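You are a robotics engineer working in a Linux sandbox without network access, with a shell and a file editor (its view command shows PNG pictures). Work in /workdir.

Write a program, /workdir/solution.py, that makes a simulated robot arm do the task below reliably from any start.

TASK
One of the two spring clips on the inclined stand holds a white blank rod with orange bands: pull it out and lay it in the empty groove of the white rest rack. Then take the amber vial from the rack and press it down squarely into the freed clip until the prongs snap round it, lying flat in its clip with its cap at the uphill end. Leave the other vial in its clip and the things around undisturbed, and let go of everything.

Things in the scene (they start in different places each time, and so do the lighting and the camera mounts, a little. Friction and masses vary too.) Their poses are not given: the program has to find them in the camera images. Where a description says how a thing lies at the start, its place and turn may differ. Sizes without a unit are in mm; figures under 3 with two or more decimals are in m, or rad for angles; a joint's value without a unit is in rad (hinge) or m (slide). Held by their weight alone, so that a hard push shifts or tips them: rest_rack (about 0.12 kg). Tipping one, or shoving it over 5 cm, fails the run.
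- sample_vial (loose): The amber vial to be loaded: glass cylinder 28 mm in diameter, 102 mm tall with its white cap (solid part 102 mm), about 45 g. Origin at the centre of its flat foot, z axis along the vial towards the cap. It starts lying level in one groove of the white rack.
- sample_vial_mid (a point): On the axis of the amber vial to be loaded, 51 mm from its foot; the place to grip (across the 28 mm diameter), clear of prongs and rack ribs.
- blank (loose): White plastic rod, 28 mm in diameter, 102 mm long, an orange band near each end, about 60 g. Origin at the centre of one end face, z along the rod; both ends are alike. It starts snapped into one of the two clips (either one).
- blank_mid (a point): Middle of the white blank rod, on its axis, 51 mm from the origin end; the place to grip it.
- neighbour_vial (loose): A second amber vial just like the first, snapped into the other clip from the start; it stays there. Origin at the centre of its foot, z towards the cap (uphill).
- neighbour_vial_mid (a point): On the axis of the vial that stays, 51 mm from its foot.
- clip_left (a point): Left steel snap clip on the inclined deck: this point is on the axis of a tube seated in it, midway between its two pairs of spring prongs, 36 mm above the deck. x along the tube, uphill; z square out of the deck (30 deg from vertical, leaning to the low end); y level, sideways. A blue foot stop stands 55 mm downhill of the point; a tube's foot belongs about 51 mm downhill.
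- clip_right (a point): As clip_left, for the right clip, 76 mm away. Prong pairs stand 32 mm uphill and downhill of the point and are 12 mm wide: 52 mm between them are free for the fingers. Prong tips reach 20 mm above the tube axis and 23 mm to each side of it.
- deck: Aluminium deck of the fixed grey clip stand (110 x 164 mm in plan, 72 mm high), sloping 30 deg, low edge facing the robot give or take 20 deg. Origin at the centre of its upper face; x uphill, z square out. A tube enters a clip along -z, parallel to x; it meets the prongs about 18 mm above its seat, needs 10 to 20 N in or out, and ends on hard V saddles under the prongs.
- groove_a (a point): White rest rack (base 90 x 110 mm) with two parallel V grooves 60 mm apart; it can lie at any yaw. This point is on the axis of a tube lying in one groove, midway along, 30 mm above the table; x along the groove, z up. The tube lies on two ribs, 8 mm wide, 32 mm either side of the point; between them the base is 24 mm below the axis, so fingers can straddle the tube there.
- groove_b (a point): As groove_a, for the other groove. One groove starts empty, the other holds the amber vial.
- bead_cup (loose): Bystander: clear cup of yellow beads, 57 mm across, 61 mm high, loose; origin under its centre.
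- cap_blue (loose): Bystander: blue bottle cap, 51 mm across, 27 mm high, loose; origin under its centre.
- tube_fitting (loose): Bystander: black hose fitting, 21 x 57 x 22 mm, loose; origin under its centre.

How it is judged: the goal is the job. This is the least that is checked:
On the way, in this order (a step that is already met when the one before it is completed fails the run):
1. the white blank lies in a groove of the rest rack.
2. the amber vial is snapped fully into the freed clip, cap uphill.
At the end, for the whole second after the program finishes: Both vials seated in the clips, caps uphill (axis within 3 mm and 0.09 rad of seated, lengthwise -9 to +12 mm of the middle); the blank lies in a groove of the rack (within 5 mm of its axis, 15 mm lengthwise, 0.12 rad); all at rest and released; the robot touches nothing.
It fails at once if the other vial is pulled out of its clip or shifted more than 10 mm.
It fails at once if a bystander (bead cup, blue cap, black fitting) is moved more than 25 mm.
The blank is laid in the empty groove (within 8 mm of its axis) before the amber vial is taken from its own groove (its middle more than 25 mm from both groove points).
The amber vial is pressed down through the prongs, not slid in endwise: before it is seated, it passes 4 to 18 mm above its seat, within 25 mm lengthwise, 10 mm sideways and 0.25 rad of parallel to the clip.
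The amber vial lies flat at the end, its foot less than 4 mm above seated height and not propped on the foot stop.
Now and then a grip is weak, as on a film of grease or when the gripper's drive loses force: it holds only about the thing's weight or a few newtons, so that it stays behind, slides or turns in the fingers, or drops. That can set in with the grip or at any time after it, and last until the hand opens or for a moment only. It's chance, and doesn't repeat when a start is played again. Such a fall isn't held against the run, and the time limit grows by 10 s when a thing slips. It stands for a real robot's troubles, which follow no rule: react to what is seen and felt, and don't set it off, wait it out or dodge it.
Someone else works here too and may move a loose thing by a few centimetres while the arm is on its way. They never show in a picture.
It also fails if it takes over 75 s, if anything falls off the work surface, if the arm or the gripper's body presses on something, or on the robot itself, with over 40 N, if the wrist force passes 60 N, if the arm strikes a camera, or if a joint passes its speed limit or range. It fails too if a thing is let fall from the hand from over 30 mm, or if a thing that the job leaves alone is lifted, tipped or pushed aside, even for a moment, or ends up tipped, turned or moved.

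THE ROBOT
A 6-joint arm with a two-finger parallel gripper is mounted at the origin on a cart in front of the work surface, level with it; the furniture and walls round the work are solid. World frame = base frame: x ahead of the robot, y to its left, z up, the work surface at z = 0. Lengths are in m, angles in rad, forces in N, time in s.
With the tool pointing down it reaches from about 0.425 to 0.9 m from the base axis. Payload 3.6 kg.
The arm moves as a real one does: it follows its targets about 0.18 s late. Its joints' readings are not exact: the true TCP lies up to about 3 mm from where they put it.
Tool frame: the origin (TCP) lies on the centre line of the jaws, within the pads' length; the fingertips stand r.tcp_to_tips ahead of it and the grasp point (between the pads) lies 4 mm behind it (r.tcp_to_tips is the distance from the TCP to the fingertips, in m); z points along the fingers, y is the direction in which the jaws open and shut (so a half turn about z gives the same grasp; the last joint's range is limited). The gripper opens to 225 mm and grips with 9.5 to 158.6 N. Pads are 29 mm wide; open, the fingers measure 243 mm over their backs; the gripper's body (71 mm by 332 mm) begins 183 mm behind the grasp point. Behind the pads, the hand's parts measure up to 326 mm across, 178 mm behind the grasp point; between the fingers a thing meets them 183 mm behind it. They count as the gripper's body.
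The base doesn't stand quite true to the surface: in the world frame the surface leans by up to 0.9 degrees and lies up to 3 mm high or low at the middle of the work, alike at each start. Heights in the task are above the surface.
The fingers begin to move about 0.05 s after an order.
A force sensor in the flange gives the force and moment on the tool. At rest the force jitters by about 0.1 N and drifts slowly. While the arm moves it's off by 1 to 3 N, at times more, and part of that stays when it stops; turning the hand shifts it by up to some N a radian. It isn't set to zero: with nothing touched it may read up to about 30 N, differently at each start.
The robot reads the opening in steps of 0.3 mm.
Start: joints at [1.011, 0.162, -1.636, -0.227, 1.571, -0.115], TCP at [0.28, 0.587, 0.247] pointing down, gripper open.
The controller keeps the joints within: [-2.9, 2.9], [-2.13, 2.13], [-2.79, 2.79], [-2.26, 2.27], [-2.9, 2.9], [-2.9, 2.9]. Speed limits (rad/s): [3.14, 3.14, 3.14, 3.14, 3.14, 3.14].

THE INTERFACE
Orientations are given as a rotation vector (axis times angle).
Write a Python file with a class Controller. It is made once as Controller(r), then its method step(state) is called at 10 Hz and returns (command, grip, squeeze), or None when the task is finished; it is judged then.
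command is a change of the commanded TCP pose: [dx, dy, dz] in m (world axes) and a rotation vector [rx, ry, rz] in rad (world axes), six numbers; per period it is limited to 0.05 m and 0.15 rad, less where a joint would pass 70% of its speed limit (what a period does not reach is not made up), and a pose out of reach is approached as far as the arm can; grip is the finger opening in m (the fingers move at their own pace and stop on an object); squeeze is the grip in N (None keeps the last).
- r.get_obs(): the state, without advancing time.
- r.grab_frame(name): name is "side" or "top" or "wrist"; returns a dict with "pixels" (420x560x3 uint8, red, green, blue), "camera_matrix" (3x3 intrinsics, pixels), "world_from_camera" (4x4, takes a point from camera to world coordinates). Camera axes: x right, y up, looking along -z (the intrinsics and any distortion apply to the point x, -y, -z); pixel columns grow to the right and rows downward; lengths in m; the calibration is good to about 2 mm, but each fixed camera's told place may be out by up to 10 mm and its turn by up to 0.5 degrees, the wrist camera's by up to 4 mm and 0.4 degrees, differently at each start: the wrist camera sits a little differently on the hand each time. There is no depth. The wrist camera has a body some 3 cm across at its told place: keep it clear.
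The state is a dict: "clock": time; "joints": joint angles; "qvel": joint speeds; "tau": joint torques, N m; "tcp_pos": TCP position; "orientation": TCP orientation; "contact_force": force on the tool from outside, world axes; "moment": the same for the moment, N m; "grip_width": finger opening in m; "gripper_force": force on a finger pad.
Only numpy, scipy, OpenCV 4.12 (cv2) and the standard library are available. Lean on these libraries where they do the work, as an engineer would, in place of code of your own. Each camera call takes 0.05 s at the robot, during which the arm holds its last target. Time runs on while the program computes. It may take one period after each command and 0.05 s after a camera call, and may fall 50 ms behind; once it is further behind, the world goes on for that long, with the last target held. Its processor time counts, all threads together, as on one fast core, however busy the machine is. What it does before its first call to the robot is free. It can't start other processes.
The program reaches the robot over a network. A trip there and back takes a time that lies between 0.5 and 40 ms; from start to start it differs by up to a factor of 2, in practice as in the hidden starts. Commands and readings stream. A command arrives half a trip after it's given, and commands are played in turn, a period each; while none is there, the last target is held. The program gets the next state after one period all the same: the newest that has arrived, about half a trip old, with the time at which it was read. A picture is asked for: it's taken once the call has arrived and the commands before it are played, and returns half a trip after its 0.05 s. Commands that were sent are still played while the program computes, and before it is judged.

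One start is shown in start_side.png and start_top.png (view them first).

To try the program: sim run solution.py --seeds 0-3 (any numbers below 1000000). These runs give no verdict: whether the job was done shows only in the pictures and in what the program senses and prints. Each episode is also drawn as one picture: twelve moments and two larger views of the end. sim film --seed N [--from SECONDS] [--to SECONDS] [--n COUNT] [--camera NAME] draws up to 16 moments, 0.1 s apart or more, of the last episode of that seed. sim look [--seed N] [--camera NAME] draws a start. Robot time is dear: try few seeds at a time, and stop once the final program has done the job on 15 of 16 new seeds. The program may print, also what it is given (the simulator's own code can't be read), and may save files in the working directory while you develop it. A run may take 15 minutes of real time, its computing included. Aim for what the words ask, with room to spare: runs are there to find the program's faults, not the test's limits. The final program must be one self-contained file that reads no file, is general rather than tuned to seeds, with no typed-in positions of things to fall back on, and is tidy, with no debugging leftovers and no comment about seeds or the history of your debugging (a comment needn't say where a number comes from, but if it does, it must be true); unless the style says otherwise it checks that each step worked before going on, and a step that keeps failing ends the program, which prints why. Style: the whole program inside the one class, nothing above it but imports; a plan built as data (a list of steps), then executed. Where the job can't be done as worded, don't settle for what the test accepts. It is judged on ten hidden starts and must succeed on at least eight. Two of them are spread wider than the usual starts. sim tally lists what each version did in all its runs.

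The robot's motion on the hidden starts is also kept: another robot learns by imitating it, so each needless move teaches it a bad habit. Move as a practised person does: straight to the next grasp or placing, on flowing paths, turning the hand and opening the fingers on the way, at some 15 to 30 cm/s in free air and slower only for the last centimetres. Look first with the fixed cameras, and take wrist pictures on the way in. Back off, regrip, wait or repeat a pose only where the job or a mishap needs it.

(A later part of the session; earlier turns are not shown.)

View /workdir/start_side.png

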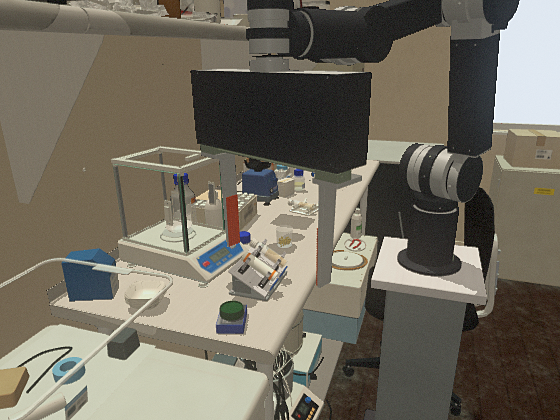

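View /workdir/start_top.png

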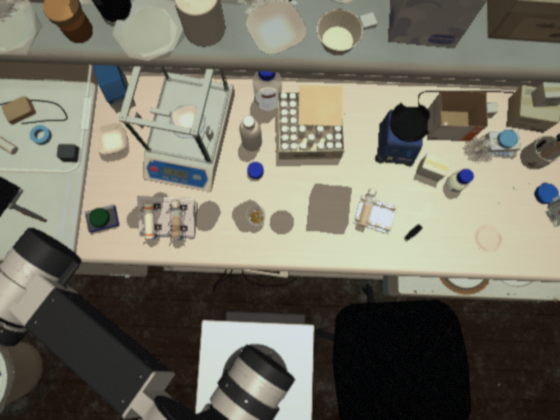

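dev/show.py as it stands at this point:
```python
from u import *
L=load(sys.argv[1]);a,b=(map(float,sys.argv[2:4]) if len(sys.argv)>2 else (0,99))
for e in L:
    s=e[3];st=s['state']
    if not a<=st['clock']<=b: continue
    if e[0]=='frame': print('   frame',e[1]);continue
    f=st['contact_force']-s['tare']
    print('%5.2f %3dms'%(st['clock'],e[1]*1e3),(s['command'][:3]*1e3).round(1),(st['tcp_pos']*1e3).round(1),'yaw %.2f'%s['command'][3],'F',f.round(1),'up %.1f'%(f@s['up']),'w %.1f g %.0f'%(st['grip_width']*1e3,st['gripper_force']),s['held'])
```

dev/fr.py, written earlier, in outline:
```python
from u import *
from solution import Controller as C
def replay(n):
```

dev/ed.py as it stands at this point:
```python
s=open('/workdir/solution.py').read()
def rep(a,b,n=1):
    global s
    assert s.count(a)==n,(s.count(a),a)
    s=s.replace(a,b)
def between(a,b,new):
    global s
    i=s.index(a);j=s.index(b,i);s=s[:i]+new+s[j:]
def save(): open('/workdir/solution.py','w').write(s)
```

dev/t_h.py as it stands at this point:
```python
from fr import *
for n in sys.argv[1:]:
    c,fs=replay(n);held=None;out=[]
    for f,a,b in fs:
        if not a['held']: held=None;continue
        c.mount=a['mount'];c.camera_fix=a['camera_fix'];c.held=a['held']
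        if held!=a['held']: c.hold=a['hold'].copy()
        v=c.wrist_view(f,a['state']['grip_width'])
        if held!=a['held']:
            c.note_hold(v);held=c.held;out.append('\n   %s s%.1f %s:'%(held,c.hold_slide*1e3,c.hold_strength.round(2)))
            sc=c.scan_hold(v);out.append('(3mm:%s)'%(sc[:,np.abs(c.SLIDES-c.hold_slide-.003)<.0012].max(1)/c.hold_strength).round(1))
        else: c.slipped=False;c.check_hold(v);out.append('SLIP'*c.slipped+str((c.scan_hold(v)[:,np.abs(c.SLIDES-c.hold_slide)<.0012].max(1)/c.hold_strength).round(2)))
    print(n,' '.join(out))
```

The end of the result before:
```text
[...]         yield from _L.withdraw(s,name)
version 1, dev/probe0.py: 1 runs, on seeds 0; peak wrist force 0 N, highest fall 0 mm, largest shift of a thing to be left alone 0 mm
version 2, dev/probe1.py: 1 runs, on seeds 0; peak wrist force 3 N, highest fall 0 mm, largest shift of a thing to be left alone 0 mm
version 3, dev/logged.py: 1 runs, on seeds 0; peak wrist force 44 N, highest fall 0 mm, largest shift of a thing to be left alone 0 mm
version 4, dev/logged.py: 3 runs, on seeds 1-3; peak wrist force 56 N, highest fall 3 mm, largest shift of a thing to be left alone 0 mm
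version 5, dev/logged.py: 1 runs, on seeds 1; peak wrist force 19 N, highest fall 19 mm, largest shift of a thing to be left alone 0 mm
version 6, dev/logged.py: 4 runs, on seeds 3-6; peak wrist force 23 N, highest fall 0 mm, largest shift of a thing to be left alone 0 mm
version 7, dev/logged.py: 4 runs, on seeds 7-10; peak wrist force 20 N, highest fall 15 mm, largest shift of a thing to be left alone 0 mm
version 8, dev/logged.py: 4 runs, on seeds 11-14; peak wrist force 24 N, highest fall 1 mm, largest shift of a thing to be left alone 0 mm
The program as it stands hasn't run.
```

```bash
cd /workdir && cat -n solution.py | sed -n '660,775p'
```

```bash
cd /workdir/dev && cat last.txt; python3 t_h.py 11 12 13 14; python3 show.py 12 15 20.5; python3 fr.py 14
```

```text
   660	    def find_rack(self, view):
   661	        """The amber vial that is not in the stand, and the rack under it."""
   662	        spots = self.warm_spots(view, self.HEIGHT["rack"])
   663	        spots = spots[np.linalg.norm(spots[:, :2] - self.stand_middle()[:2], axis=1) > 0.1]
   664	        found = []
   665	        for score, vial in self.hunt(view, self.marks["vial"], spots, [self.FILL_MIDDLE, 0, 0],
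   666	                                     np.radians(np.arange(0, 180, 10))):
   667	            for pose, side in itertools.product((vial, self.reversed(vial, self.FILL_MIDDLE)), (1, -1)):
   668	                rack = self.shifted(pose, [0, side * self.GROOVE_GAP / 2, 0])
   669	                racks = rack + self.lattice(self.own_axes(rack)[:2] * 0.003, (3, 1), self.AXES[3] * 0.04, 2)
   670	                fits = self.score(view, [self.plate_edges()], racks, 0.0035)
   671	                found.append((score + 0.5 * fits.max(), pose, racks[fits.argmax()], side))
   672	        if not found or max(match[0] for match in found) < 0.5:
   673	            raise self.Fault("the rack with the vial is not in sight")
   674	        _, vial, rack, self.free_side = max(found, key=lambda match: match[0])
   675	        self.tube["vial"], self.rack = self.settled(vial, "rack"), self.settled(rack, "rack")
   676	
   677	    def sight(self, view, name):
   678	        """Updates the pose of a tube that is about to be grasped."""
   679	        if name == "blank" and self.place[name] == "clip" and not self.pulled:
   680	            clip = self.track(view, "stand", self.clip, gauge=True)
   681	            error = (clip - self.clip) * [1, 1, 0, 0, 0, 0]  # the top camera's, so the rack shares it
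   682	            self.rack, self.tube["vial"] = self.rack + error, self.tube["vial"] + error
   683	            self.clip, self.tube[name] = clip, clip.copy()
   684	        elif self.place[name] == "rack":
   685	            self.sight_rack(view, name)
   686	        else:
   687	            self.tube[name] = self.track(view, name, self.tube[name])
   688	
   689	    def sight_rack(self, view, name=None, needed=True):
   690	        """Updates the rack's pose from a tube lying in it. The plate tells if only the tube has slid."""
   691	        lying = [tube for tube in ("vial", "blank") if self.place[tube] == "rack" and tube != self.held]
   692	        name = name or next(iter(lying), None)
   693	        if name is None:
   694	            return
   695	        old = self.tube[name]
   696	        try:
   697	            self.tube[name] = new = self.track(view, name, old)
   698	        except self.Unseen:
   699	            if needed:
   700	                raise
   701	            return
   702	        along, aside, _ = self.offset(self.rack, old)
   703	        slide = self.offset(new, old)[0]
   704	        racks = [self.shifted(new, [along - back, np.sign(aside) * self.GROOVE_GAP / 2, 0]) for back in (0, slide)]
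   705	        fits = [self.score(view, [self.plate_edges()], rack + self.lattice(self.own_axes(rack)[:1] * 0.002, (2,)), 0.002).max()
   706	                for rack in racks]
   707	        self.rack = racks[int(abs(slide) > 0.01 and fits[1] > fits[0])]
   708	
   709	    def track(self, view, name, pose, gauge=False):
   710	        """The pose of a thing last known within a few centimetres of `pose`; `gauge` measures its height too."""
   711	        model = self.stand_edges(self.neighbour_side) if name == "stand" else self.marks[name]
   712	        moves = self.lattice(self.AXES[:2] * 0.006, (9, 9), self.AXES[3] * 0.12, 0 if name == "stand" else 3)
   713	        scores = self.score(view, model, pose + moves, 0.005) - np.linalg.norm(moves[:, :2], axis=1)
   714	        steps = self.AXES[[0, 1, 3]] * [[0.003], [0.003], [0.05]]
   715	        _, found = self.refine(view, model, pose + moves[scores.argmax()], steps, 3)
   716	        slid = found + self.lattice(self.own_axes(found)[:1] * [0.001, 0.001, 0, 0, 0, 0], (9,))
   717	        found = slid[self.score(view, model, slid, 0.0015).argmax()]
   718	        score, found = self.refine(view, model, found, steps / 4, 3, coarse=False)
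   719	        if gauge:
   720	            score, gauged = self.refine(view, model, found, [*steps / 4, self.sight_line(view, found) * 0.003], 4, coarse=False)
   721	            found = (found + gauged) / 2 if name == "stand" else gauged
   722	        shown = self.share_shown(view, model, found)
   723	        moved = np.linalg.norm(found[:2] - pose[:2]) > 0.012
   724	        if shown < 0.4 or score < max(0.25 * shown, 0.2 * moved):
   725	            raise self.Unseen(f"the {name} is not to be seen where it was")
   726	        return found
   727	
   728	    def search(self, view, name, quality=0.3):
   729	        """The pose of a tube anywhere in the picture, lying level or on the deck's slope; else None."""
   730	        feature = [self.BAND if name == "blank" else self.FILL_MIDDLE, 0, 0]
   731	        other = self.shifted(self.clip, [self.FILL_MIDDLE, self.neighbour_side * self.CLIP_GAP, 0])
   732	        everywhere = np.radians(np.arange(0, 360, 9))
   733	        found = []
   734	        for level, yaws, pitch in ((0.022, everywhere, 0.0), (0.075, self.clip[3] + np.linspace(-0.4, 0.4, 7), self.SLOPE)):
   735	            spots = self.warm_spots(view, level + feature[0] * np.sin(pitch), 0.005 if name == "blank" else 0.009)
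   736	            spots = spots[self.angle_between(spots - view.eye, other[:3] - view.eye) * np.linalg.norm(other[:3] - view.eye) > 0.03]
   737	            if pitch:
   738	                spots = spots[np.linalg.norm(spots[:, :2] - self.stand_middle()[:2], axis=1) < 0.1]
   739	            for _, pose in self.hunt(view, self.marks[name], spots, feature, yaws, pitch):
   740	                steps = [self.AXES[0] * 0.002, self.AXES[1] * 0.002, self.AXES[3] * 0.03, self.sight_line(view, pose) * 0.006]
   741	                found.append(self.refine(view, self.marks[name], pose, steps, 4))
   742	        score, pose = max(found, key=lambda match: match[0], default=(0, None))
   743	        if pose is None or score < quality * max(0.6, self.share_shown(view, self.marks[name], pose)):
   744	            return None
   745	        if name == "vial" and not pose[4]:
   746	            ends = np.array([pose, self.reversed(pose, self.FILL_MIDDLE)])
   747	            pose = ends[self.score(view, [self.neck_edges()], ends, 0.002).argmax()]
   748	        return pose
   749	
   750	    def scan_hold(self, view):
   751	        """For each end of the held tube, how well it shows at each of SLIDES along its axis."""
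   752	        poses = self.grasped + np.outer(self.SLIDES, self.own_axes(self.grasped)[0])
   753	        return np.array([self.score(view.of_hand, [end], poses, 0.0015) for end in self.ends[self.held]])
   754	
   755	    def note_hold(self, view):
   756	        """Notes where the ends of a tube that has just been taken show, and corrects its place in the hand."""
   757	        self.grasped = self.hold.copy()
   758	        scans = self.scan_hold(view)
   759	        self.hold_slide = self.SLIDES[(scans.sum(axis=0) - 10 * np.abs(self.SLIDES)).argmax()]
   760	        self.hold_strength = scans[:, np.abs(self.SLIDES - self.hold_slide) < 0.0012].max(axis=1)
   761	        if abs(self.hold_slide) > 0.003:
   762	            self.hold[0] += self.hold_slide * np.cos(self.hold[3])
   763	
   764	    def check_hold(self, view):
   765	        """Notices if an end of the held tube no longer shows where it did."""
   766	        scans = self.scan_hold(view)
   767	        strength = scans[:, np.abs(self.SLIDES - self.hold_slide) < 0.0012].max(axis=1)
   768	        both = scans.sum(axis=0)
   769	        if np.any(strength < 0.35 * self.hold_strength) or both.max() > 1.4 * strength.sum():
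   770	            self.slipped = True
   771	            self.hold[0] = self.grasped[0] + self.SLIDES[both.argmax()] * np.cos(self.hold[3])
   772	
   773	    @staticmethod
   774	    def sight_line(view, pose):
   775	        line = pose[:3] - view.eye
```

```text
seed 11: ran (17.7 s, 0.21 s of it while the program computed)
  peaks (forces smoothed over 0.04 s; joint_speed as a share of its limit): {'wrist_N': 15.98, 'joint_speed': 0.31}
  printed:
    log 1799222191949.pkl
    Done: the blank lies in the rack and the vial is seated in the clip.
seed 12: ran (33.64 s, 0.25 s of it while the program computed)
  peaks (forces smoothed over 0.04 s; joint_speed as a share of its limit): {'wrist_N': 23.9, 'joint_speed': 0.59}
  printed:
    log 1799222191639.pkl
    10.5 s: could not lay the blank in the rack: it does not lie true in the groove
    19.1 s: could not press the vial into the clip: it has shifted in the fingers
    Done: the blank lies in the rack and the vial is seated in the clip.
seed 13: ran (21.42 s, 0.12 s of it while the program computed)
  peaks (forces smoothed over 0.04 s; joint_speed as a share of its limit): {'wrist_N': 16.06, 'joint_speed': 0.3}
  printed:
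    log 1799222192136.pkl
    Done: the blank lies in the rack and the vial is seated in the clip.
seed 14: ran (20.46 s, 0.12 s of it while the program computed)
  peaks (forces smoothed over 0.04 s; joint_speed as a share of its limit): {'wrist_N': 23.65, 'joint_speed': 0.36}
  printed:
    log 1799222192260.pkl
    10.4 s: could not lay the blank in the rack: it does not lie true in the groove
    Done: the blank lies in the rack and the vial is seated in the clip.
seed 11 drawn, picture: /workdir/pics/film_19_11.png
seed 12 drawn, picture: /workdir/pics/film_19_12.png
seed 13 drawn, picture: /workdir/pics/film_19_13.png
seed 14 drawn, picture: /workdir/pics/film_19_14.png
4 run
11 
   blank s-1.0 [0.41 0.66]: (3mm:[0.3 0.7]) [0.99 0.92] [0.97 1.01] 
   vial s0.0 [0.31 0.28]: (3mm:[0.4 0.6]) [1.   0.98] [1.06 0.7 ] [1.02 0.95]
12 
   blank s0.0 [0.36 0.81]: (3mm:[0.7 0.7]) [1.   0.96] [0.98 0.97] 
   vial s0.0 [0.31 0.39]: (3mm:[0.3 0.5]) [0.99 0.99] [0.99 0.84] SLIP[0.03 0.81] [0.98 0.87] [0.99 0.99] 
   vial s0.0 [0.3  0.39]: (3mm:[0.3 0.4]) [1.   0.99] [1.01 0.78] [0.69 0.82]
13 
   blank s0.0 [0.37 0.71]: (3mm:[0.8 0.6]) [1.08 0.84] [1.16 0.89] 
   vial s0.0 [0.36 0.33]: (3mm:[0.3 0.6]) [0.98 0.97] [0.91 0.91] [0.86 0.91]
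14 
   blank s0.0 [0.32 0.57]: (3mm:[0.6 0.6]) [0.95 0.88] [0.96 1.06] 
   vial s0.5 [0.28 0.28]: (3mm:[0.3 0.6]) [0.92 1.02] [1.04 0.98] [0.7  1.12]
15.00   0ms [396.6 -98.2 142.6] [408.6 -24.9 137.3] yaw -1.00 F [-1.6  1.4 -2.2] up -2.6 w 27.4 g 50 vial
15.10   0ms [ 393.3 -124.   144.5] [403.7 -49.9 138.3] yaw -0.88 F [-2.   3.2 -2.4] up -3.1 w 27.4 g 50 vial
15.20   0ms [ 390.  -149.8  146.2] [399.8 -75.2 139.9] yaw -0.75 F [-1.1  3.2 -1.8] up -2.4 w 27.4 g 50 vial
15.30   0ms [ 386.8 -175.6  147.6] [ 396.6 -101.5  142. ] yaw -0.63 F [-0.5  3.  -2.8] up -3.2 w 27.4 g 50 vial
15.40   0ms [ 383.5 -201.5  148.9] [ 392.8 -128.6  144.6] yaw -0.50 F [-1.3  2.6 -3.7] up -4.2 w 27.4 g 50 vial
15.50   0ms [ 380.4 -225.9  150. ] [ 390.1 -155.   147.8] yaw -0.39 F [-2.3  6.  -2.2] up -3.4 w 27.4 g 50 vial
15.60   0ms [ 377.9 -245.8  150.8] [ 386.9 -180.7  149.5] yaw -0.29 F [-1.2  2.8 -1.8] up -2.4 w 27.4 g 50 vial
15.70   0ms [ 376.3 -258.8  151.4] [ 383.8 -205.6  150.8] yaw -0.23 F [-2.2  1.  -2.8] up -3.2 w 27.4 g 50 vial
15.80   0ms [ 376.6 -264.9  149.7] [ 380.8 -227.8  151.8] yaw -0.20 F [-3.   1.6 -3.4] up -1.3 w 27.4 g 50 vial
15.90   0ms [ 380.3 -267.   143. ] [ 378.5 -245.1  152.4] yaw -0.19 F [-2.5  1.5 -1.7] up -0.1 w 27.4 g 50 vial
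16.00   0ms [ 386.8 -268.3  131.4] [ 377.5 -256.4  151.8] yaw -0.19 F [-2.5  2.1 -0.5] up 1.0 w 27.4 g 50 vial
16.10   0ms [ 394.5 -269.8  117.9] [ 379.1 -262.7  148. ] yaw -0.19 F [-3.1  1.5 -0.5] up 1.2 w 27.4 g 50 vial
   frame wrist
16.20   4ms [ 401.1 -271.   106.3] [ 383.1 -267.1  140.2] yaw -0.19 F [-3.4  1.2 -0.5] up 1.3 w 27.4 g 50 vial
16.37  14ms [ 404.9 -271.8   99.5] [ 392.2 -269.8  124.2] yaw -0.19 F [ 0.1  0.9 -0.9] up -0.7 w 27.4 g 50 vial
16.47   0ms [ 406.  -272.    97.6] [ 397.7 -270.6  115.8] yaw -0.19 F [ 1.4  0.5 -1.2] up -1.7 w 27.4 g 50 vial
16.57   0ms [ 406.1 -272.    97.5] [ 402.  -271.6  107.8] yaw -0.19 F [ 1.5  1.7 -2. ] up -2.3 w 27.4 g 50 vial
16.67   0ms [ 406.4 -272.    96.9] [ 404.7 -271.9  102.7] yaw -0.19 F [ 1.1  0.7 -1.9] up -2.1 w 27.7 g 24 vial
16.77   0ms [ 407.1 -272.2   95.7] [ 405.9 -272.1  100.4] yaw -0.19 F [ 0.7  0.5 -0.9] up -1.0 w 27.7 g 24 vial
16.87   0ms [ 408.2 -272.4   93.7] [ 406.5 -272.1   99. ] yaw -0.19 F [ 0.4  0.5 -0.2] up -0.4 w 27.7 g 16 vial
16.97   0ms [ 409.6 -272.6   91.4] [ 407.  -272.1   97.6] yaw -0.19 F [ 0.   0.5 -0.3] up -0.2 w 27.7 g 15 vial
17.07   0ms [ 411.  -272.9   88.8] [ 407.8 -272.1   95.8] yaw -0.19 F [ 0.1 -0.1 -0.6] up -0.6 w 27.7 g 15 vial
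17.17   0ms [ 412.4 -273.2   86.3] [ 408.9 -272.3   93.6] yaw -0.19 F [ 0.2  0.5 -1.3] up -1.2 w 27.7 g 15 vial
17.27   0ms [ 413.8 -273.4   83.8] [ 410.2 -272.5   91.2] yaw -0.19 F [ 0.4  0.3 -1.4] up -1.4 w 27.7 g 15 vial
17.37   0ms [ 415.3 -273.7   81.3] [ 411.5 -272.7   88.7] yaw -0.19 F [ 0.3  0.8 -1.1] up -1.1 w 27.7 g 15 vial
17.47   0ms [ 416.7 -274.    78.8] [ 413.  -273.1   86.3] yaw -0.19 F [-0.9  0.4  1.2] up 1.5 w 27.7 g 15 vial
17.57   0ms [ 418.  -274.2   76.4] [ 414.5 -273.6   84. ] yaw -0.19 F [-3.5  2.2  6.5] up 7.6 w 27.7 g 24 vial
17.67   0ms [ 419.1 -274.4   74.5] [ 415.9 -274.    81.6] yaw -0.19 F [-4.   1.6  6.3] up 7.6 w 27.7 g 24 vial
17.77   0ms [ 419.8 -274.5   73.2] [ 417.3 -274.2   79.2] yaw -0.19 F [-3.   0.6  3.8] up 4.8 w 27.7 g 24 vial
17.87   0ms [ 420.2 -274.6   72.7] [ 418.4 -274.3   76.8] yaw -0.19 F [-1.2 -0.4  1.3] up 1.7 w 27.7 g 24 vial
17.97   0ms [ 420.3 -274.7   72.5] [ 419.3 -274.3   74.9] yaw -0.19 F [ 1.  -1.3 -0. ] up -0.6 w 27.7 g 9 vial
18.07   0ms [ 420.3 -274.7   72.3] [ 419.8 -274.4   73.8] yaw -0.19 F [ 0.9 -1.8 -2.2] up -2.5 w 27.7 g 10 vial
18.17   0ms [ 420.5 -274.8   72. ] [ 420.1 -274.4   73.2] yaw -0.19 F [ 1.3 -2.  -2.7] up -3.1 w 27.7 g 10 vial
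18.27   0ms [ 420.8 -274.9   71.5] [ 420.2 -274.5   72.9] yaw -0.19 F [ 1.  -2.  -3.2] up -3.4 w 27.7 g 9 vial
18.37   1ms [ 421.2 -275.    70.8] [ 420.4 -274.5   72.6] yaw -0.19 F [ 0.9 -1.8 -3.3] up -3.5 w 27.7 g 9 vial
18.47   0ms [ 421.5 -275.1   70.2] [ 420.7 -274.6   72.2] yaw -0.19 F [ 0.9 -1.8 -3.3] up -3.5 w 27.7 g 10 vial
18.57   0ms [ 421.9 -275.2   69.5] [ 421.  -274.6   71.7] yaw -0.19 F [ 0.8 -2.3 -3.2] up -3.4 w 27.7 g 9 vial
18.67   0ms [ 422.3 -275.3   68.8] [ 421.4 -274.7   71.1] yaw -0.19 F [ 1.3 -2.1 -3.7] up -4.0 w 27.7 g 10 vial
18.77   0ms [ 422.7 -275.4   68.1] [ 421.9 -274.8   70.5] yaw -0.19 F [ 1.2 -1.8 -3.1] up -3.4 w 27.7 g 10 vial
18.87   0ms [ 423.  -275.5   67.5] [ 422.2 -274.9   69.9] yaw -0.19 F [-0.  -1.4 -0.8] up -0.8 w 27.7 g 9 vial
   frame wrist
18.97   6ms [ 422.1 -275.3   69.2] [ 422.5 -275.3   69.4] yaw -0.19 F [-11.6   6.5  14.8] up 19.1 w 27.7 g 9 vial
19.13  12ms [ 421.4 -275.2   70.3] [ 423.1 -275.5   69. ] yaw -0.19 F [-11.4   6.7  15.4] up 19.5 w 27.7 g 10 vial
19.23   1ms [ 418.8 -274.7   74.9] [ 423.1 -275.5   69. ] yaw -0.19 F [0.4 0.  0.9] up 0.6 w 27.4 g 50 vial
19.33   0ms [ 413.6 -273.7   84.1] [ 422.4 -275.    69.2] yaw -0.19 F [ 0.3 -5.2 -1. ] up -1.5 w 28.0 g 3 vial
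19.43   0ms [ 406.5 -272.3   96.7] [ 420.1 -273.7   71.3] yaw -0.19 F [ 7.1 -9.9 -8. ] up -11.4 w 27.4 g 50 vial
19.53   0ms [ 398.7 -270.8  110.4] [ 415.3 -272.    76.3] yaw -0.19 F [  1.8 -11.   -4.8] up -6.0 w 27.4 g 50 vial
19.63   0ms [ 390.9 -269.3  124.2] [ 408.4 -270.2   84.7] yaw -0.19 F [-0.1 -2.3 -0.7] up -0.7 w 27.4 g 50 vial
19.73   0ms [ 383.8 -267.9  136.8] [ 401.8 -267.4   95.7] yaw -0.19 F [ 1.3  0.4 -2.1] up -2.4 w 27.4 g 50 vial
19.83   7ms [ 378.8 -265.5  145.9] [ 394.6 -266.2  108.6] yaw -0.20 F [ 1.5  0.1 -1.9] up -2.3 w 27.4 g 50 vial
19.93   0ms [ 376.9 -259.1  150.2] [ 387.6 -264.9  121.2] yaw -0.23 F [ 0.5  0.  -1.2] up -1.3 w 27.4 g 50 vial
20.03   0ms [ 377.9 -246.   150.9] [ 381.6 -262.9  132. ] yaw -0.29 F [-0.1  1.7  0.7] up 0.8 w 27.4 g 50 vial
20.13   0ms [ 380.5 -226.   150. ] [ 377.7 -258.7  139.4] yaw -0.39 F [-0.4 -0.3  0.4] up 0.5 w 27.4 g 50 vial
20.23   0ms [ 383.7 -201.5  149. ] [ 376.8 -249.9  143.3] yaw -0.50 F [ 1.  -3.3 -0.1] up -0.9 w 27.4 g 50 vial
20.33   0ms [ 387.  -175.6  147.7] [ 378.  -234.8  144.4] yaw -0.63 F [ 0.1 -1.6  0.7] up 0.4 w 27.4 g 50 vial
20.43   0ms [ 390.4 -149.7  146.3] [ 380.4 -214.7  144. ] yaw -0.75 F [ 1.7 -1.6  1.1] up -0.0 w 27.4 g 50 vial
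3.23 clip [ 0.4017 -0.237   0.0751  0.2389] rack [0.4141 0.2471 0.025  1.3613] vial [0.3854 0.2563 0.0249 1.3613] blank [ 0.4017 -0.237   0.0751  0.2389]
4.09 clip [ 0.4005 -0.2381  0.0744  0.2443] rack [0.4129 0.246  0.025  1.3613] vial [0.3842 0.2551 0.0249 1.3613] blank [ 0.4005 -0.2381  0.0744  0.2443]
5.25 clip [ 0.4006 -0.2385  0.0744  0.2443] rack [0.4129 0.246  0.025  1.3613] vial [0.3842 0.2551 0.0249 1.3613] blank [ 0.4005 -0.2381  0.0744  0.2443]
8.21 clip [ 0.4006 -0.2385  0.0744  0.2443] rack [0.4147 0.241  0.0249 1.3706] vial [0.3859 0.2499 0.0249 1.3706] blank [ 0.4005 -0.2381  0.0744  0.2443]
8.97 clip [ 0.4006 -0.2385  0.0744  0.2443] rack [0.4162 0.2405 0.0249 1.355 ] vial [0.3875 0.2499 0.0249 1.355 ] blank [ 0.4005 -0.2381  0.0744  0.2443]
10.22 clip [ 0.4006 -0.2385  0.0744  0.2443] rack [0.4184 0.2488 0.0249 1.6088] vial [0.3883 0.2506 0.0249 1.6088] blank [0.4459 0.2366 0.0265 1.3691]
10.78 clip [ 0.4006 -0.2385  0.0744  0.2443] rack [0.4184 0.2488 0.0249 1.6088] vial [0.3883 0.2506 0.0249 1.6088] blank [0.4459 0.2366 0.0265 1.3691]
10.94 clip [ 0.4006 -0.2385  0.0744  0.2443] rack [0.4164 0.2414 0.0257 1.38  ] vial [0.3875 0.2501 0.0257 1.38  ] blank [0.4457 0.2364 0.0249 1.38  ]
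11.60 clip [ 0.4006 -0.2385  0.0744  0.2443] rack [0.4163 0.2416 0.0257 1.3675] vial [0.3875 0.2506 0.0257 1.3675] blank [0.4457 0.2364 0.0249 1.38  ]
12.66 clip [ 0.4006 -0.2385  0.0744  0.2443] rack [0.4163 0.2416 0.0257 1.3675] vial [0.3875 0.2506 0.0257 1.3675] blank [0.4457 0.2364 0.0249 1.38  ]
13.22 clip [ 0.4006 -0.2385  0.0744  0.2443] rack [0.4163 0.2416 0.0257 1.3675] vial [0.3875 0.2506 0.0257 1.3675] blank [0.4457 0.2364 0.0249 1.38  ]
15.97 clip [ 0.4006 -0.2385  0.0744  0.2443] rack [0.4163 0.2416 0.0257 1.3675] vial [0.3875 0.2506 0.0257 1.3675] blank [0.4457 0.2364 0.0249 1.38  ]
18.13 clip [ 0.4006 -0.2385  0.0744  0.2443] rack [0.4163 0.2416 0.0257 1.3675] vial [ 0.4027 -0.238   0.0756  0.2443] blank [0.4457 0.2364 0.0249 1.38  ]
18.99 clip [ 0.4006 -0.2385  0.0744  0.2443] rack [0.4163 0.2416 0.0257 1.3675] vial [ 0.4027 -0.2376  0.0757  0.2443] blank [0.4457 0.2364 0.0249 1.38  ]
```

```bash
cd /workdir/dev && cp m.png m14.png; python3 fr.py 12; cat > t_seat.py <<'E'
from fr import *
ims=[]
for n in sys.argv[1:]:
    c,fs=replay(n)
    sel=[(f,a,b) for f,a,b in fs if a['held']=='vial' and a['state']['gripper_force']<20]
    for f,a,b in sel:
        im=cv2.resize(f['pixels'][150:330,180:360,::-1],None,fx=2.2,fy=2.2,interpolation=cv2.INTER_CUBIC)
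        cv2.putText(im,'%s %.1f'%(n,a['state']['clock']),(5,20),0,.7,(0,0,255),2);ims.append(im)
while len(ims)%4: ims.append(ims[0]*0)
cv2.imwrite('m2.png',np.vstack([np.hstack(ims[i:i+4]) for i in range(0,len(ims),4)]))
E
python3 t_seat.py 4 5 6 11 12 13 14
```

View /workdir/dev/m14.png

View /workdir/dev/m2.png

```text
3.47 clip [ 0.4219 -0.2734  0.0749 -0.1856] rack [0.4072 0.2372 0.0252 3.8972] vial [0.4246 0.2126 0.0255 3.8572] blank [ 0.4219 -0.2734  0.0749 -0.1856]
4.33 clip [ 0.4211 -0.2743  0.0747 -0.1918] rack [0.4064 0.2363 0.0252 3.8972] vial [0.4238 0.2117 0.0255 3.8572] blank [ 0.4211 -0.2743  0.0747 -0.1918]
5.50 clip [ 0.421  -0.2749  0.0747 -0.1918] rack [0.4064 0.2363 0.0252 3.8972] vial [0.4238 0.2117 0.0255 3.8572] blank [ 0.4211 -0.2743  0.0747 -0.1918]
8.37 clip [ 0.421  -0.2749  0.0747 -0.1918] rack [0.4064 0.2363 0.0252 3.8972] vial [0.4238 0.2117 0.0255 3.8572] blank [ 0.4211 -0.2743  0.0747 -0.1918]
9.13 clip [ 0.421  -0.2749  0.0747 -0.1918] rack [0.4029 0.2328 0.0255 3.876 ] vial [0.4208 0.2085 0.0255 3.876 ] blank [ 0.4211 -0.2743  0.0747 -0.1918]
10.30 clip [ 0.421  -0.2749  0.0747 -0.1918] rack [0.398  0.2295 0.0255 4.0503] vial [0.4199 0.2087 0.0255 4.0503] blank [0.3824 0.2553 0.0242 3.8682]
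10.87 clip [ 0.421  -0.2749  0.0747 -0.1918] rack [0.398  0.2295 0.0255 4.0503] vial [0.4199 0.2087 0.0255 4.0503] blank [0.3824 0.2553 0.0242 3.8682]
11.03 clip [ 0.421  -0.2749  0.0747 -0.1918] rack [0.4029 0.2334 0.0248 3.8528] vial [0.4202 0.2087 0.0248 3.8528] blank [0.3828 0.2555 0.0255 3.8528]
11.70 clip [ 0.421  -0.2749  0.0747 -0.1918] rack [0.4028 0.233  0.0248 3.8716] vial [0.4206 0.2087 0.0248 3.8716] blank [0.3828 0.2555 0.0255 3.8528]
12.87 clip [ 0.421  -0.2749  0.0747 -0.1918] rack [0.4028 0.233  0.0248 3.8716] vial [0.4206 0.2087 0.0248 3.8716] blank [0.3828 0.2555 0.0255 3.8528]
13.43 clip [ 0.421  -0.2749  0.0747 -0.1918] rack [0.4028 0.233  0.0248 3.8716] vial [0.4206 0.2087 0.0248 3.8716] blank [0.3828 0.2555 0.0255 3.8528]
16.20 clip [ 0.421  -0.2749  0.0747 -0.1918] rack [0.4028 0.233  0.0248 3.8716] vial [0.4206 0.2087 0.0248 3.8716] blank [0.3828 0.2555 0.0255 3.8528]
18.97 clip [ 0.421  -0.2749  0.0747 -0.1918] rack [0.4028 0.233  0.0248 3.8716] vial [ 0.4231 -0.2753  0.076  -0.1918] blank [0.3828 0.2555 0.0255 3.8528]
21.53 clip [ 0.421  -0.2749  0.0747 -0.1918] rack [0.4028 0.233  0.0248 3.8716] vial [ 0.4231 -0.2753  0.076  -0.1918] blank [0.3828 0.2555 0.0255 3.8528]
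22.30 clip [ 0.421  -0.2749  0.0747 -0.1918] rack [0.4001 0.2313 0.0255 3.8747] vial [ 0.4231 -0.2753  0.076  -0.1918] blank [0.3796 0.2532 0.0255 3.8747]
23.87 clip [ 0.421  -0.2749  0.0747 -0.1918] rack [0.3994 0.2314 0.0255 3.8716] vial [0.4173 0.2079 0.0255 3.8716] blank [0.379  0.2534 0.0255 3.8716]
24.43 clip [ 0.421  -0.2749  0.0747 -0.1918] rack [0.3992 0.2316 0.0255 3.8747] vial [0.4175 0.2077 0.0255 3.8747] blank [0.379  0.2534 0.0255 3.8716]
25.60 clip [ 0.421  -0.2749  0.0747 -0.1918] rack [0.3992 0.2316 0.0255 3.8747] vial [0.4175 0.2077 0.0255 3.8747] blank [0.379  0.2534 0.0255 3.8716]
26.17 clip [ 0.421  -0.2749  0.0747 -0.1918] rack [0.3992 0.2316 0.0255 3.8747] vial [0.4175 0.2077 0.0255 3.8747] blank [0.379  0.2534 0.0255 3.8716]
28.93 clip [ 0.421  -0.2749  0.0747 -0.1918] rack [0.3992 0.2316 0.0255 3.8747] vial [0.4175 0.2077 0.0255 3.8747] blank [0.379  0.2534 0.0255 3.8716]
31.30 clip [ 0.421  -0.2749  0.0747 -0.1918] rack [0.3992 0.2316 0.0255 3.8747] vial [ 0.4231 -0.2753  0.076  -0.1918] blank [0.379  0.2534 0.0255 3.8716]
32.17 clip [ 0.421  -0.2749  0.0747 -0.1918] rack [0.3992 0.2316 0.0255 3.8747] vial [ 0.4236 -0.2747  0.0762 -0.1918] blank [0.379  0.2534 0.0255 3.8716]
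```

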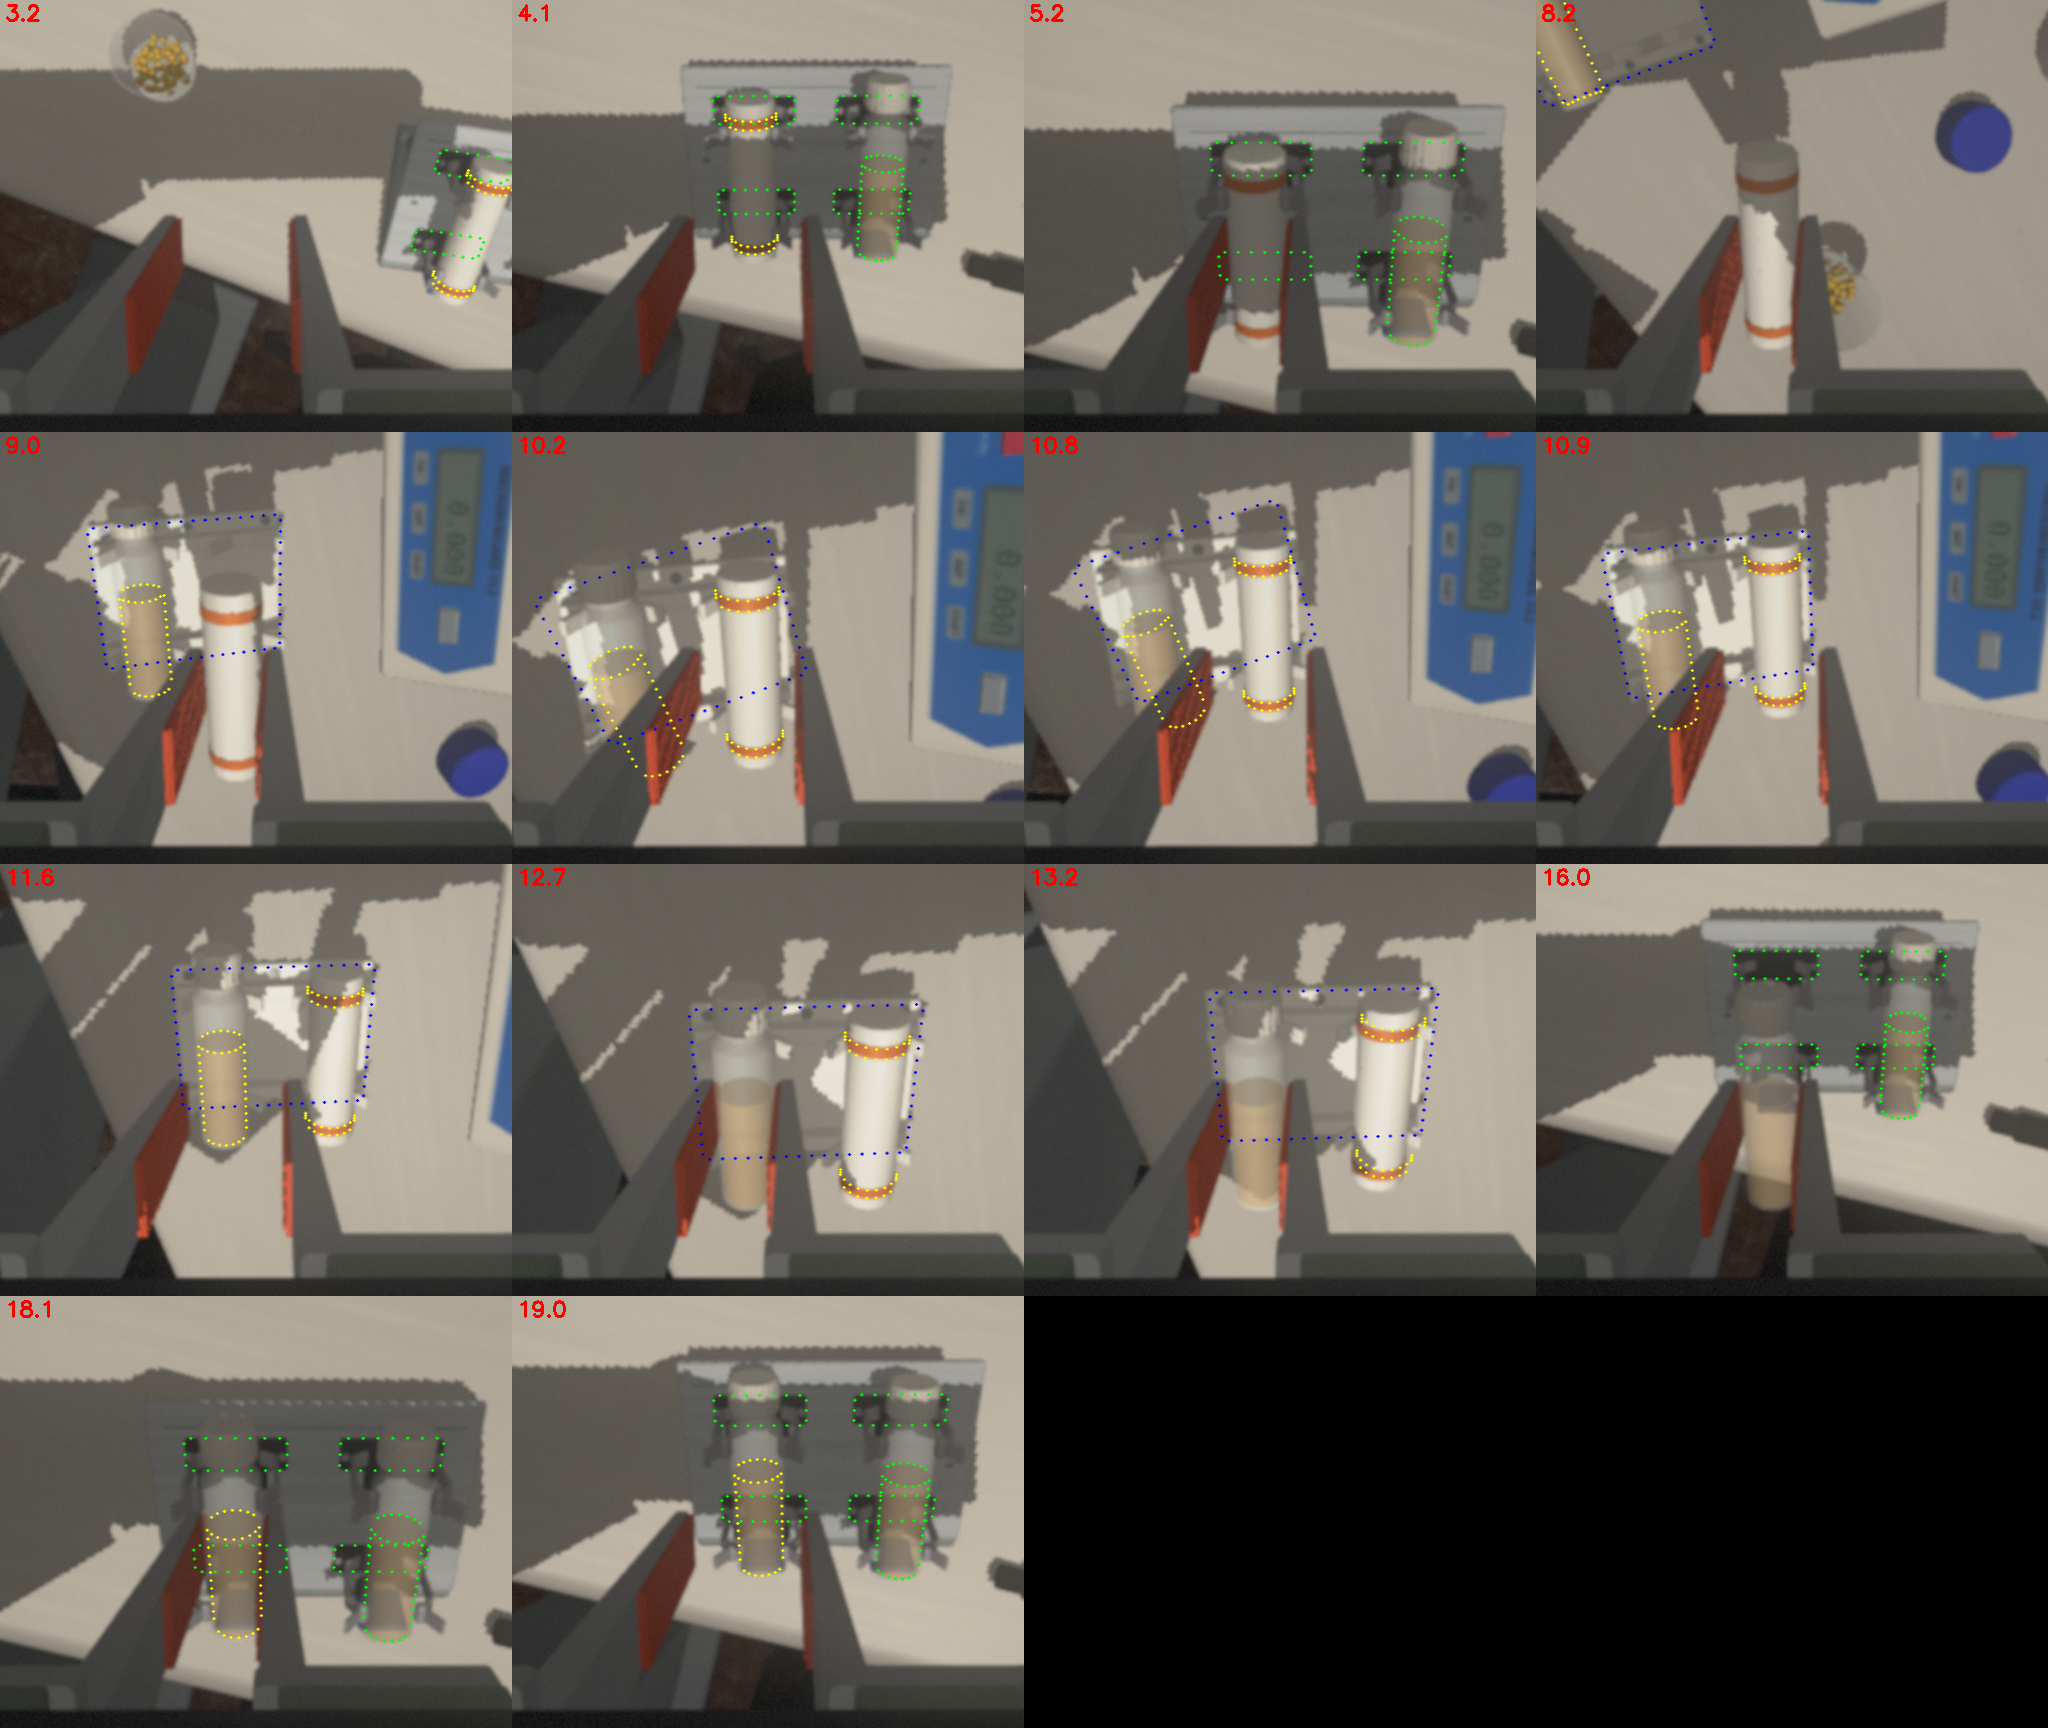

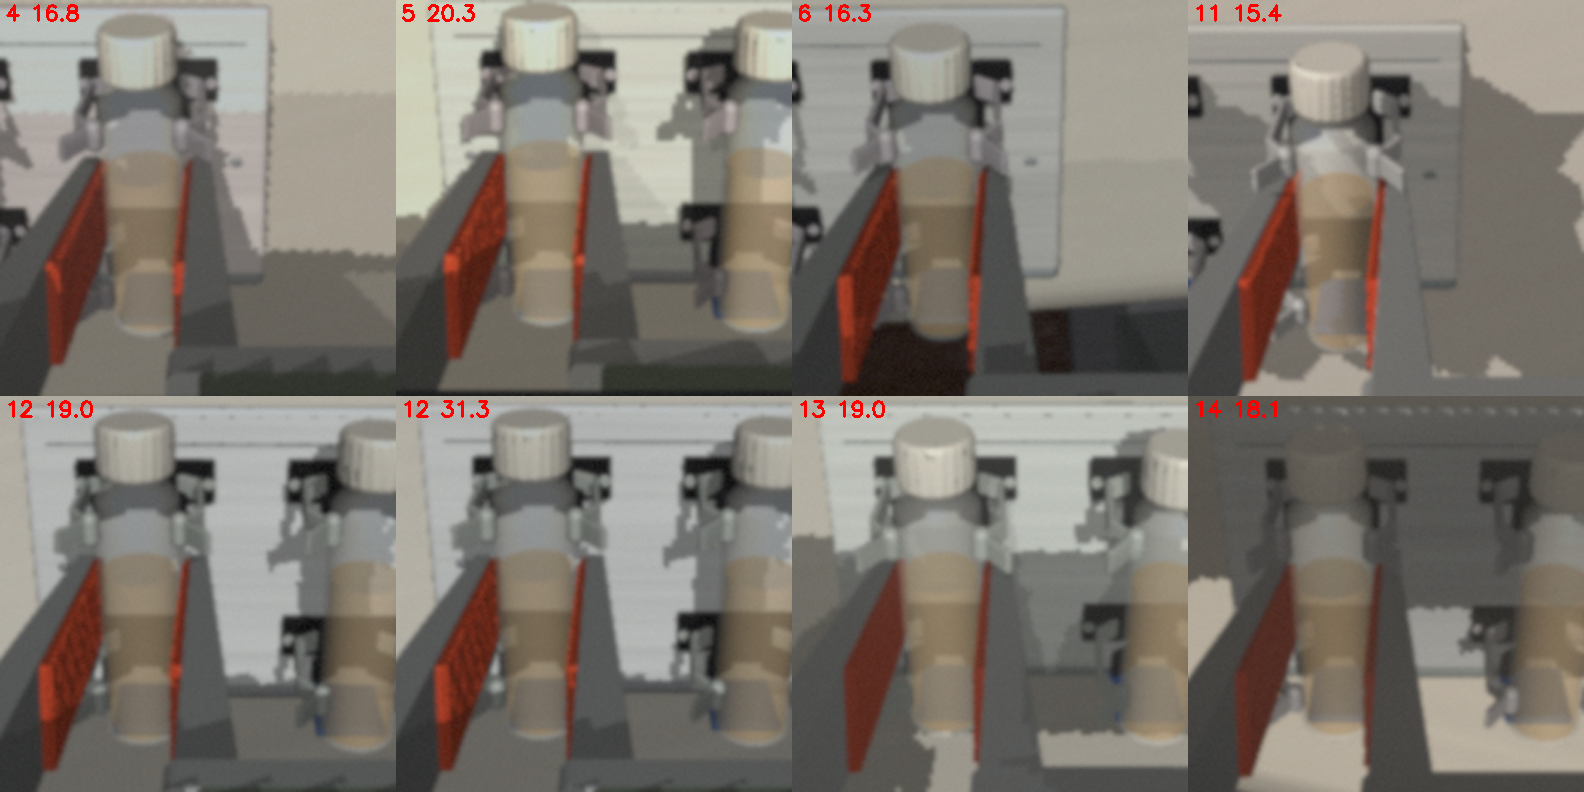

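```bash
cd /workdir/dev && cat > e1.py <<'E'
import ed
from ed import rep,between,save
rep('''        """Notices if an end of the held tube no longer shows where it did."""''','''        """Notices if neither end of the held tube shows where it did, or if they show better elsewhere."""''')
rep("if np.any(strength < 0.35 * self.hold_strength) or","if np.all(strength < 0.6 * self.hold_strength) or")
save()
E
python3 e1.py; python3 t_h.py 3 4 5 6 7 8 9 10 11 12 13 14
cat > t_lay.py <<'E'
from fr import *
import copy
# replay of the picture after laying: rack update vs truth
for n in sys.argv[1:]:
    c,fs=replay(n)
    k=[i for i,(f,a,b) in enumerate(fs) if a['held']=='vial']
    if not k: continue
    truth=fs[k[0]][1]['tube']['vial'];out=[]
    for i in range(3,k[0]):
        f,a,b=fs[i]
        for key in ('mount','camera_fix','held','hold','tube','place','rack','clip','free_side','neighbour_side'): setattr(c,key,copy.deepcopy(a[key]))
        v=c.wrist_view(f,a['state']['grip_width'])
        try:
            q=c.track(v,'vial',a['tube']['vial']);o=c.offset(q,truth)*1e3
            out.append('%5.1f %5.1f %5.2f sh%.2f'%(o[0],o[1],q[3]-truth[3],c.share_shown(v,c.marks['vial'],q)))
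        except c.Fault: out.append('   unseen      sh%.2f'%c.share_shown(v,c.marks['vial'],truth))
    print(n,' | '.join(out))
E
python3 t_lay.py 3 4 5 6 7 8 9 10 11 12 13 14
```

```text
3 
   blank s0.5 [0.34 0.78]: (3mm:[0.6 0.7]) [1.03 0.92] [1.03 0.91] 
   vial s0.0 [0.27 0.34]: (3mm:[0.3 0.5]) [0.99 0.93] [1.1  0.93] [0.83 0.92]
4 
   blank s0.0 [0.3  0.64]: (3mm:[0.5 0.6]) [1.03 0.83] [1.01 0.93] 
   vial s0.0 [0.31 0.32]: (3mm:[0.4 0.7]) [0.99 0.99] [0.95 0.93] [0.59 0.97]
5 
   blank s0.0 [0.35 0.82]: (3mm:[0.8 0.7]) [1.02 0.91] [1.03 0.93] 
   vial s0.0 [0.31 0.36]: (3mm:[0.4 0.6]) [0.99 1.  ] [1.02 1.1 ] [0.64 1.04]
6 
   blank s0.0 [0.31 0.67]: (3mm:[0.4 0.7]) [0.91 0.91] [0.89 0.92] 
   vial s0.0 [0.28 0.31]: (3mm:[0.5 0.5]) [1.07 1.07] [1.19 1.01] [1.24 0.94]
7 
   blank s0.5 [0.33 0.73]: (3mm:[0.8 0.7]) [1.01 0.88] [0.88 0.84] 
   vial s0.5 [0.29 0.38]: (3mm:[0.3 0.6]) [0.99 1.  ] [1.07 0.96] [0.86 0.91] [1.   0.89] 
   vial s0.0 [0.29 0.38]: (3mm:[0.3 0.7]) [1.02 0.99] [1.08 1.01] [0.85 0.9 ] [1.01 0.85] 
   vial s0.0 [0.29 0.37]: (3mm:[0.2 0.6]) [0.99 0.99] [1.08 0.99] [0.83 0.89] [1.01 0.85] 
   vial s0.0 [0.29 0.38]: (3mm:[0.3 0.7]) [0.99 1.  ] [1.09 0.99]
8 
   blank s0.5 [0.33 0.77]: (3mm:[0.8 0.6]) [1.04 0.94] [1.04 0.96] 
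   vial s0.0 [0.29 0.38]: (3mm:[0.3 0.4]) [0.99 0.98] [1.35 0.92] [1.03 0.68] [1.01 0.96] 
   vial s0.0 [0.27 0.38]: (3mm:[0.6 0.5]) [0.99 0.98] [1.36 0.93] [1.06 0.81] [1.03 0.94] 
   vial s0.0 [0.28 0.38]: (3mm:[0.6 0.5]) [0.98 0.98] [1.33 0.93] [1.03 0.8 ] [1.01 0.95] 
   vial s0.0 [0.28 0.38]: (3mm:[0.6 0.5]) [0.99 0.99] [1.32 0.94]
9 
   blank s-0.5 [0.35 0.67]: (3mm:[0.5 0.6]) [1.02 0.9 ] [1.   0.85] 
   vial s0.0 [0.38 0.32]: (3mm:[0.3 0.6]) [0.98 0.98] [0.98 0.96] [0.86 0.92] [0.91 1.02] 
   vial s0.0 [0.37 0.32]: (3mm:[0.3 0.5]) [1.   0.99] [1.   0.93] [0.86 0.91] [1.21 1.02] 
   vial s0.0 [0.38 0.31]: (3mm:[0.3 0.5]) [1. 1.] [0.98 0.93] [0.84 0.93] [1.26 1.03] [0.91 1.02] 
   vial s0.0 [0.38 0.32]: (3mm:[0.3 0.5]) [0.99 0.97] [0.99 0.94]
10 
   blank s0.0 [0.28 0.66]: (3mm:[0.2 0.4]) [0.92 0.92] [0.95 0.93] 
   vial s0.0 [0.25 0.28]: (3mm:[0.4 0.6]) [1.   0.95] [1.21 1.1 ] [1.08 1.09] [0.98 0.91] [0.98 0.85] 
   vial s0.0 [0.24 0.27]: (3mm:[0.3 0.7]) [1.04 0.97] [1.24 1.16] [1.05 1.1 ] [1.04 0.94] [1.02 0.89] 
   vial s0.0 [0.24 0.27]: (3mm:[0.3 0.7]) [1.03 0.97] [1.17 1.16] [1.11 1.13] [1.03 0.98] [1.02 0.88] 
   vial s0.0 [0.26 0.27]: (3mm:[0.3 0.6]) [1.02 0.88] [1.19 1.02] [0.94 1.17]
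11 
   blank s-1.0 [0.41 0.66]: (3mm:[0.3 0.7]) [0.99 0.92] [0.97 1.01] 
   vial s0.0 [0.31 0.28]: (3mm:[0.4 0.6]) [1.   0.98] [1.06 0.7 ] [1.02 0.95]
12 
   blank s0.0 [0.36 0.81]: (3mm:[0.7 0.7]) [1.   0.96] [0.98 0.97] 
   vial s0.0 [0.31 0.39]: (3mm:[0.3 0.5]) [0.99 0.99] [0.99 0.84] [0.03 0.81] [0.98 0.87] [0.99 0.99] 
   vial s0.0 [0.3  0.39]: (3mm:[0.3 0.4]) [1.   0.99] [1.01 0.78] [0.69 0.82]
13 
   blank s0.0 [0.37 0.71]: (3mm:[0.8 0.6]) [1.08 0.84] [1.16 0.89] 
   vial s0.0 [0.36 0.33]: (3mm:[0.3 0.6]) [0.98 0.97] [0.91 0.91] [0.86 0.91]
14 
   blank s0.0 [0.32 0.57]: (3mm:[0.6 0.6]) [0.95 0.88] [0.96 1.06] 
   vial s0.5 [0.28 0.28]: (3mm:[0.3 0.6]) [0.92 1.02] [1.04 0.98] [0.7  1.12]
3    unseen      sh0.00 |  -0.3   0.1  0.00 sh0.80 |   0.2   0.1  0.02 sh0.53 |  -0.2  -0.1  0.00 sh1.00
4  -3.1   1.2  0.00 sh0.60 |  -0.7   0.1  0.01 sh1.00 |  -0.3  -0.3 -0.01 sh0.69 |   0.2   0.1  0.00 sh1.00
5   1.0  -1.7 -0.03 sh0.91 |   0.3  -0.9 -0.01 sh0.73 |   0.4  -0.5  0.02 sh0.60 |   0.2  -0.1  0.00 sh1.00
6  -0.2   1.6  0.01 sh1.00 |  -0.4   0.4  0.01 sh1.00 |  -0.3  -0.1  0.01 sh0.67 |   0.0   0.0  0.00 sh1.00
7  -0.4   1.8  0.01 sh1.00 |  -1.0   0.1 -0.00 sh0.82 |  -0.3  -0.7  0.01 sh0.51 |   0.0   0.0  0.00 sh1.00
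8   0.8  -0.5 -0.00 sh1.00 |   0.0  -1.1  0.00 sh0.89 |  -0.1  -0.9  0.03 sh0.56 |   0.0   0.0  0.00 sh1.00
9   1.4  -0.5  0.01 sh0.78 |  -0.5  -0.7 -0.00 sh0.73 |    unseen      sh0.51 |   0.0   0.0  0.00 sh1.00
10    unseen      sh0.24 |  -1.7   0.5 -0.00 sh1.00 |  -0.8  -0.2 -0.01 sh0.53 |   0.0   0.0  0.00 sh1.00
11   1.6  -0.3 -0.02 sh1.00 |   0.5  -1.1 -0.00 sh0.89 |   0.5  -1.1  0.01 sh0.47 |   0.0   0.0  0.00 sh1.00
12    unseen      sh0.09 |  -0.0   0.3  0.00 sh0.78 |   0.6  -0.5  0.18 sh0.47 |  -0.3  -0.0  0.01 sh0.58 |   0.3  -0.3 -0.02 sh0.62 |   0.0   0.0  0.00 sh1.00
13   0.7  -0.8  0.00 sh0.62 |  -0.2  -0.2  0.00 sh0.82 |  -0.4  -0.4 -0.01 sh0.49 |   0.0   0.0  0.00 sh1.00
14  -1.1   1.5  0.00 sh1.00 |  -0.7  -0.2 -0.01 sh0.82 |   0.2  -0.7  0.24 sh0.47 |  -0.7  -0.3 -0.01 sh0.62 |  -0.6  -0.1  0.01 sh0.62 |   0.0   0.0  0.00 sh1.00
```

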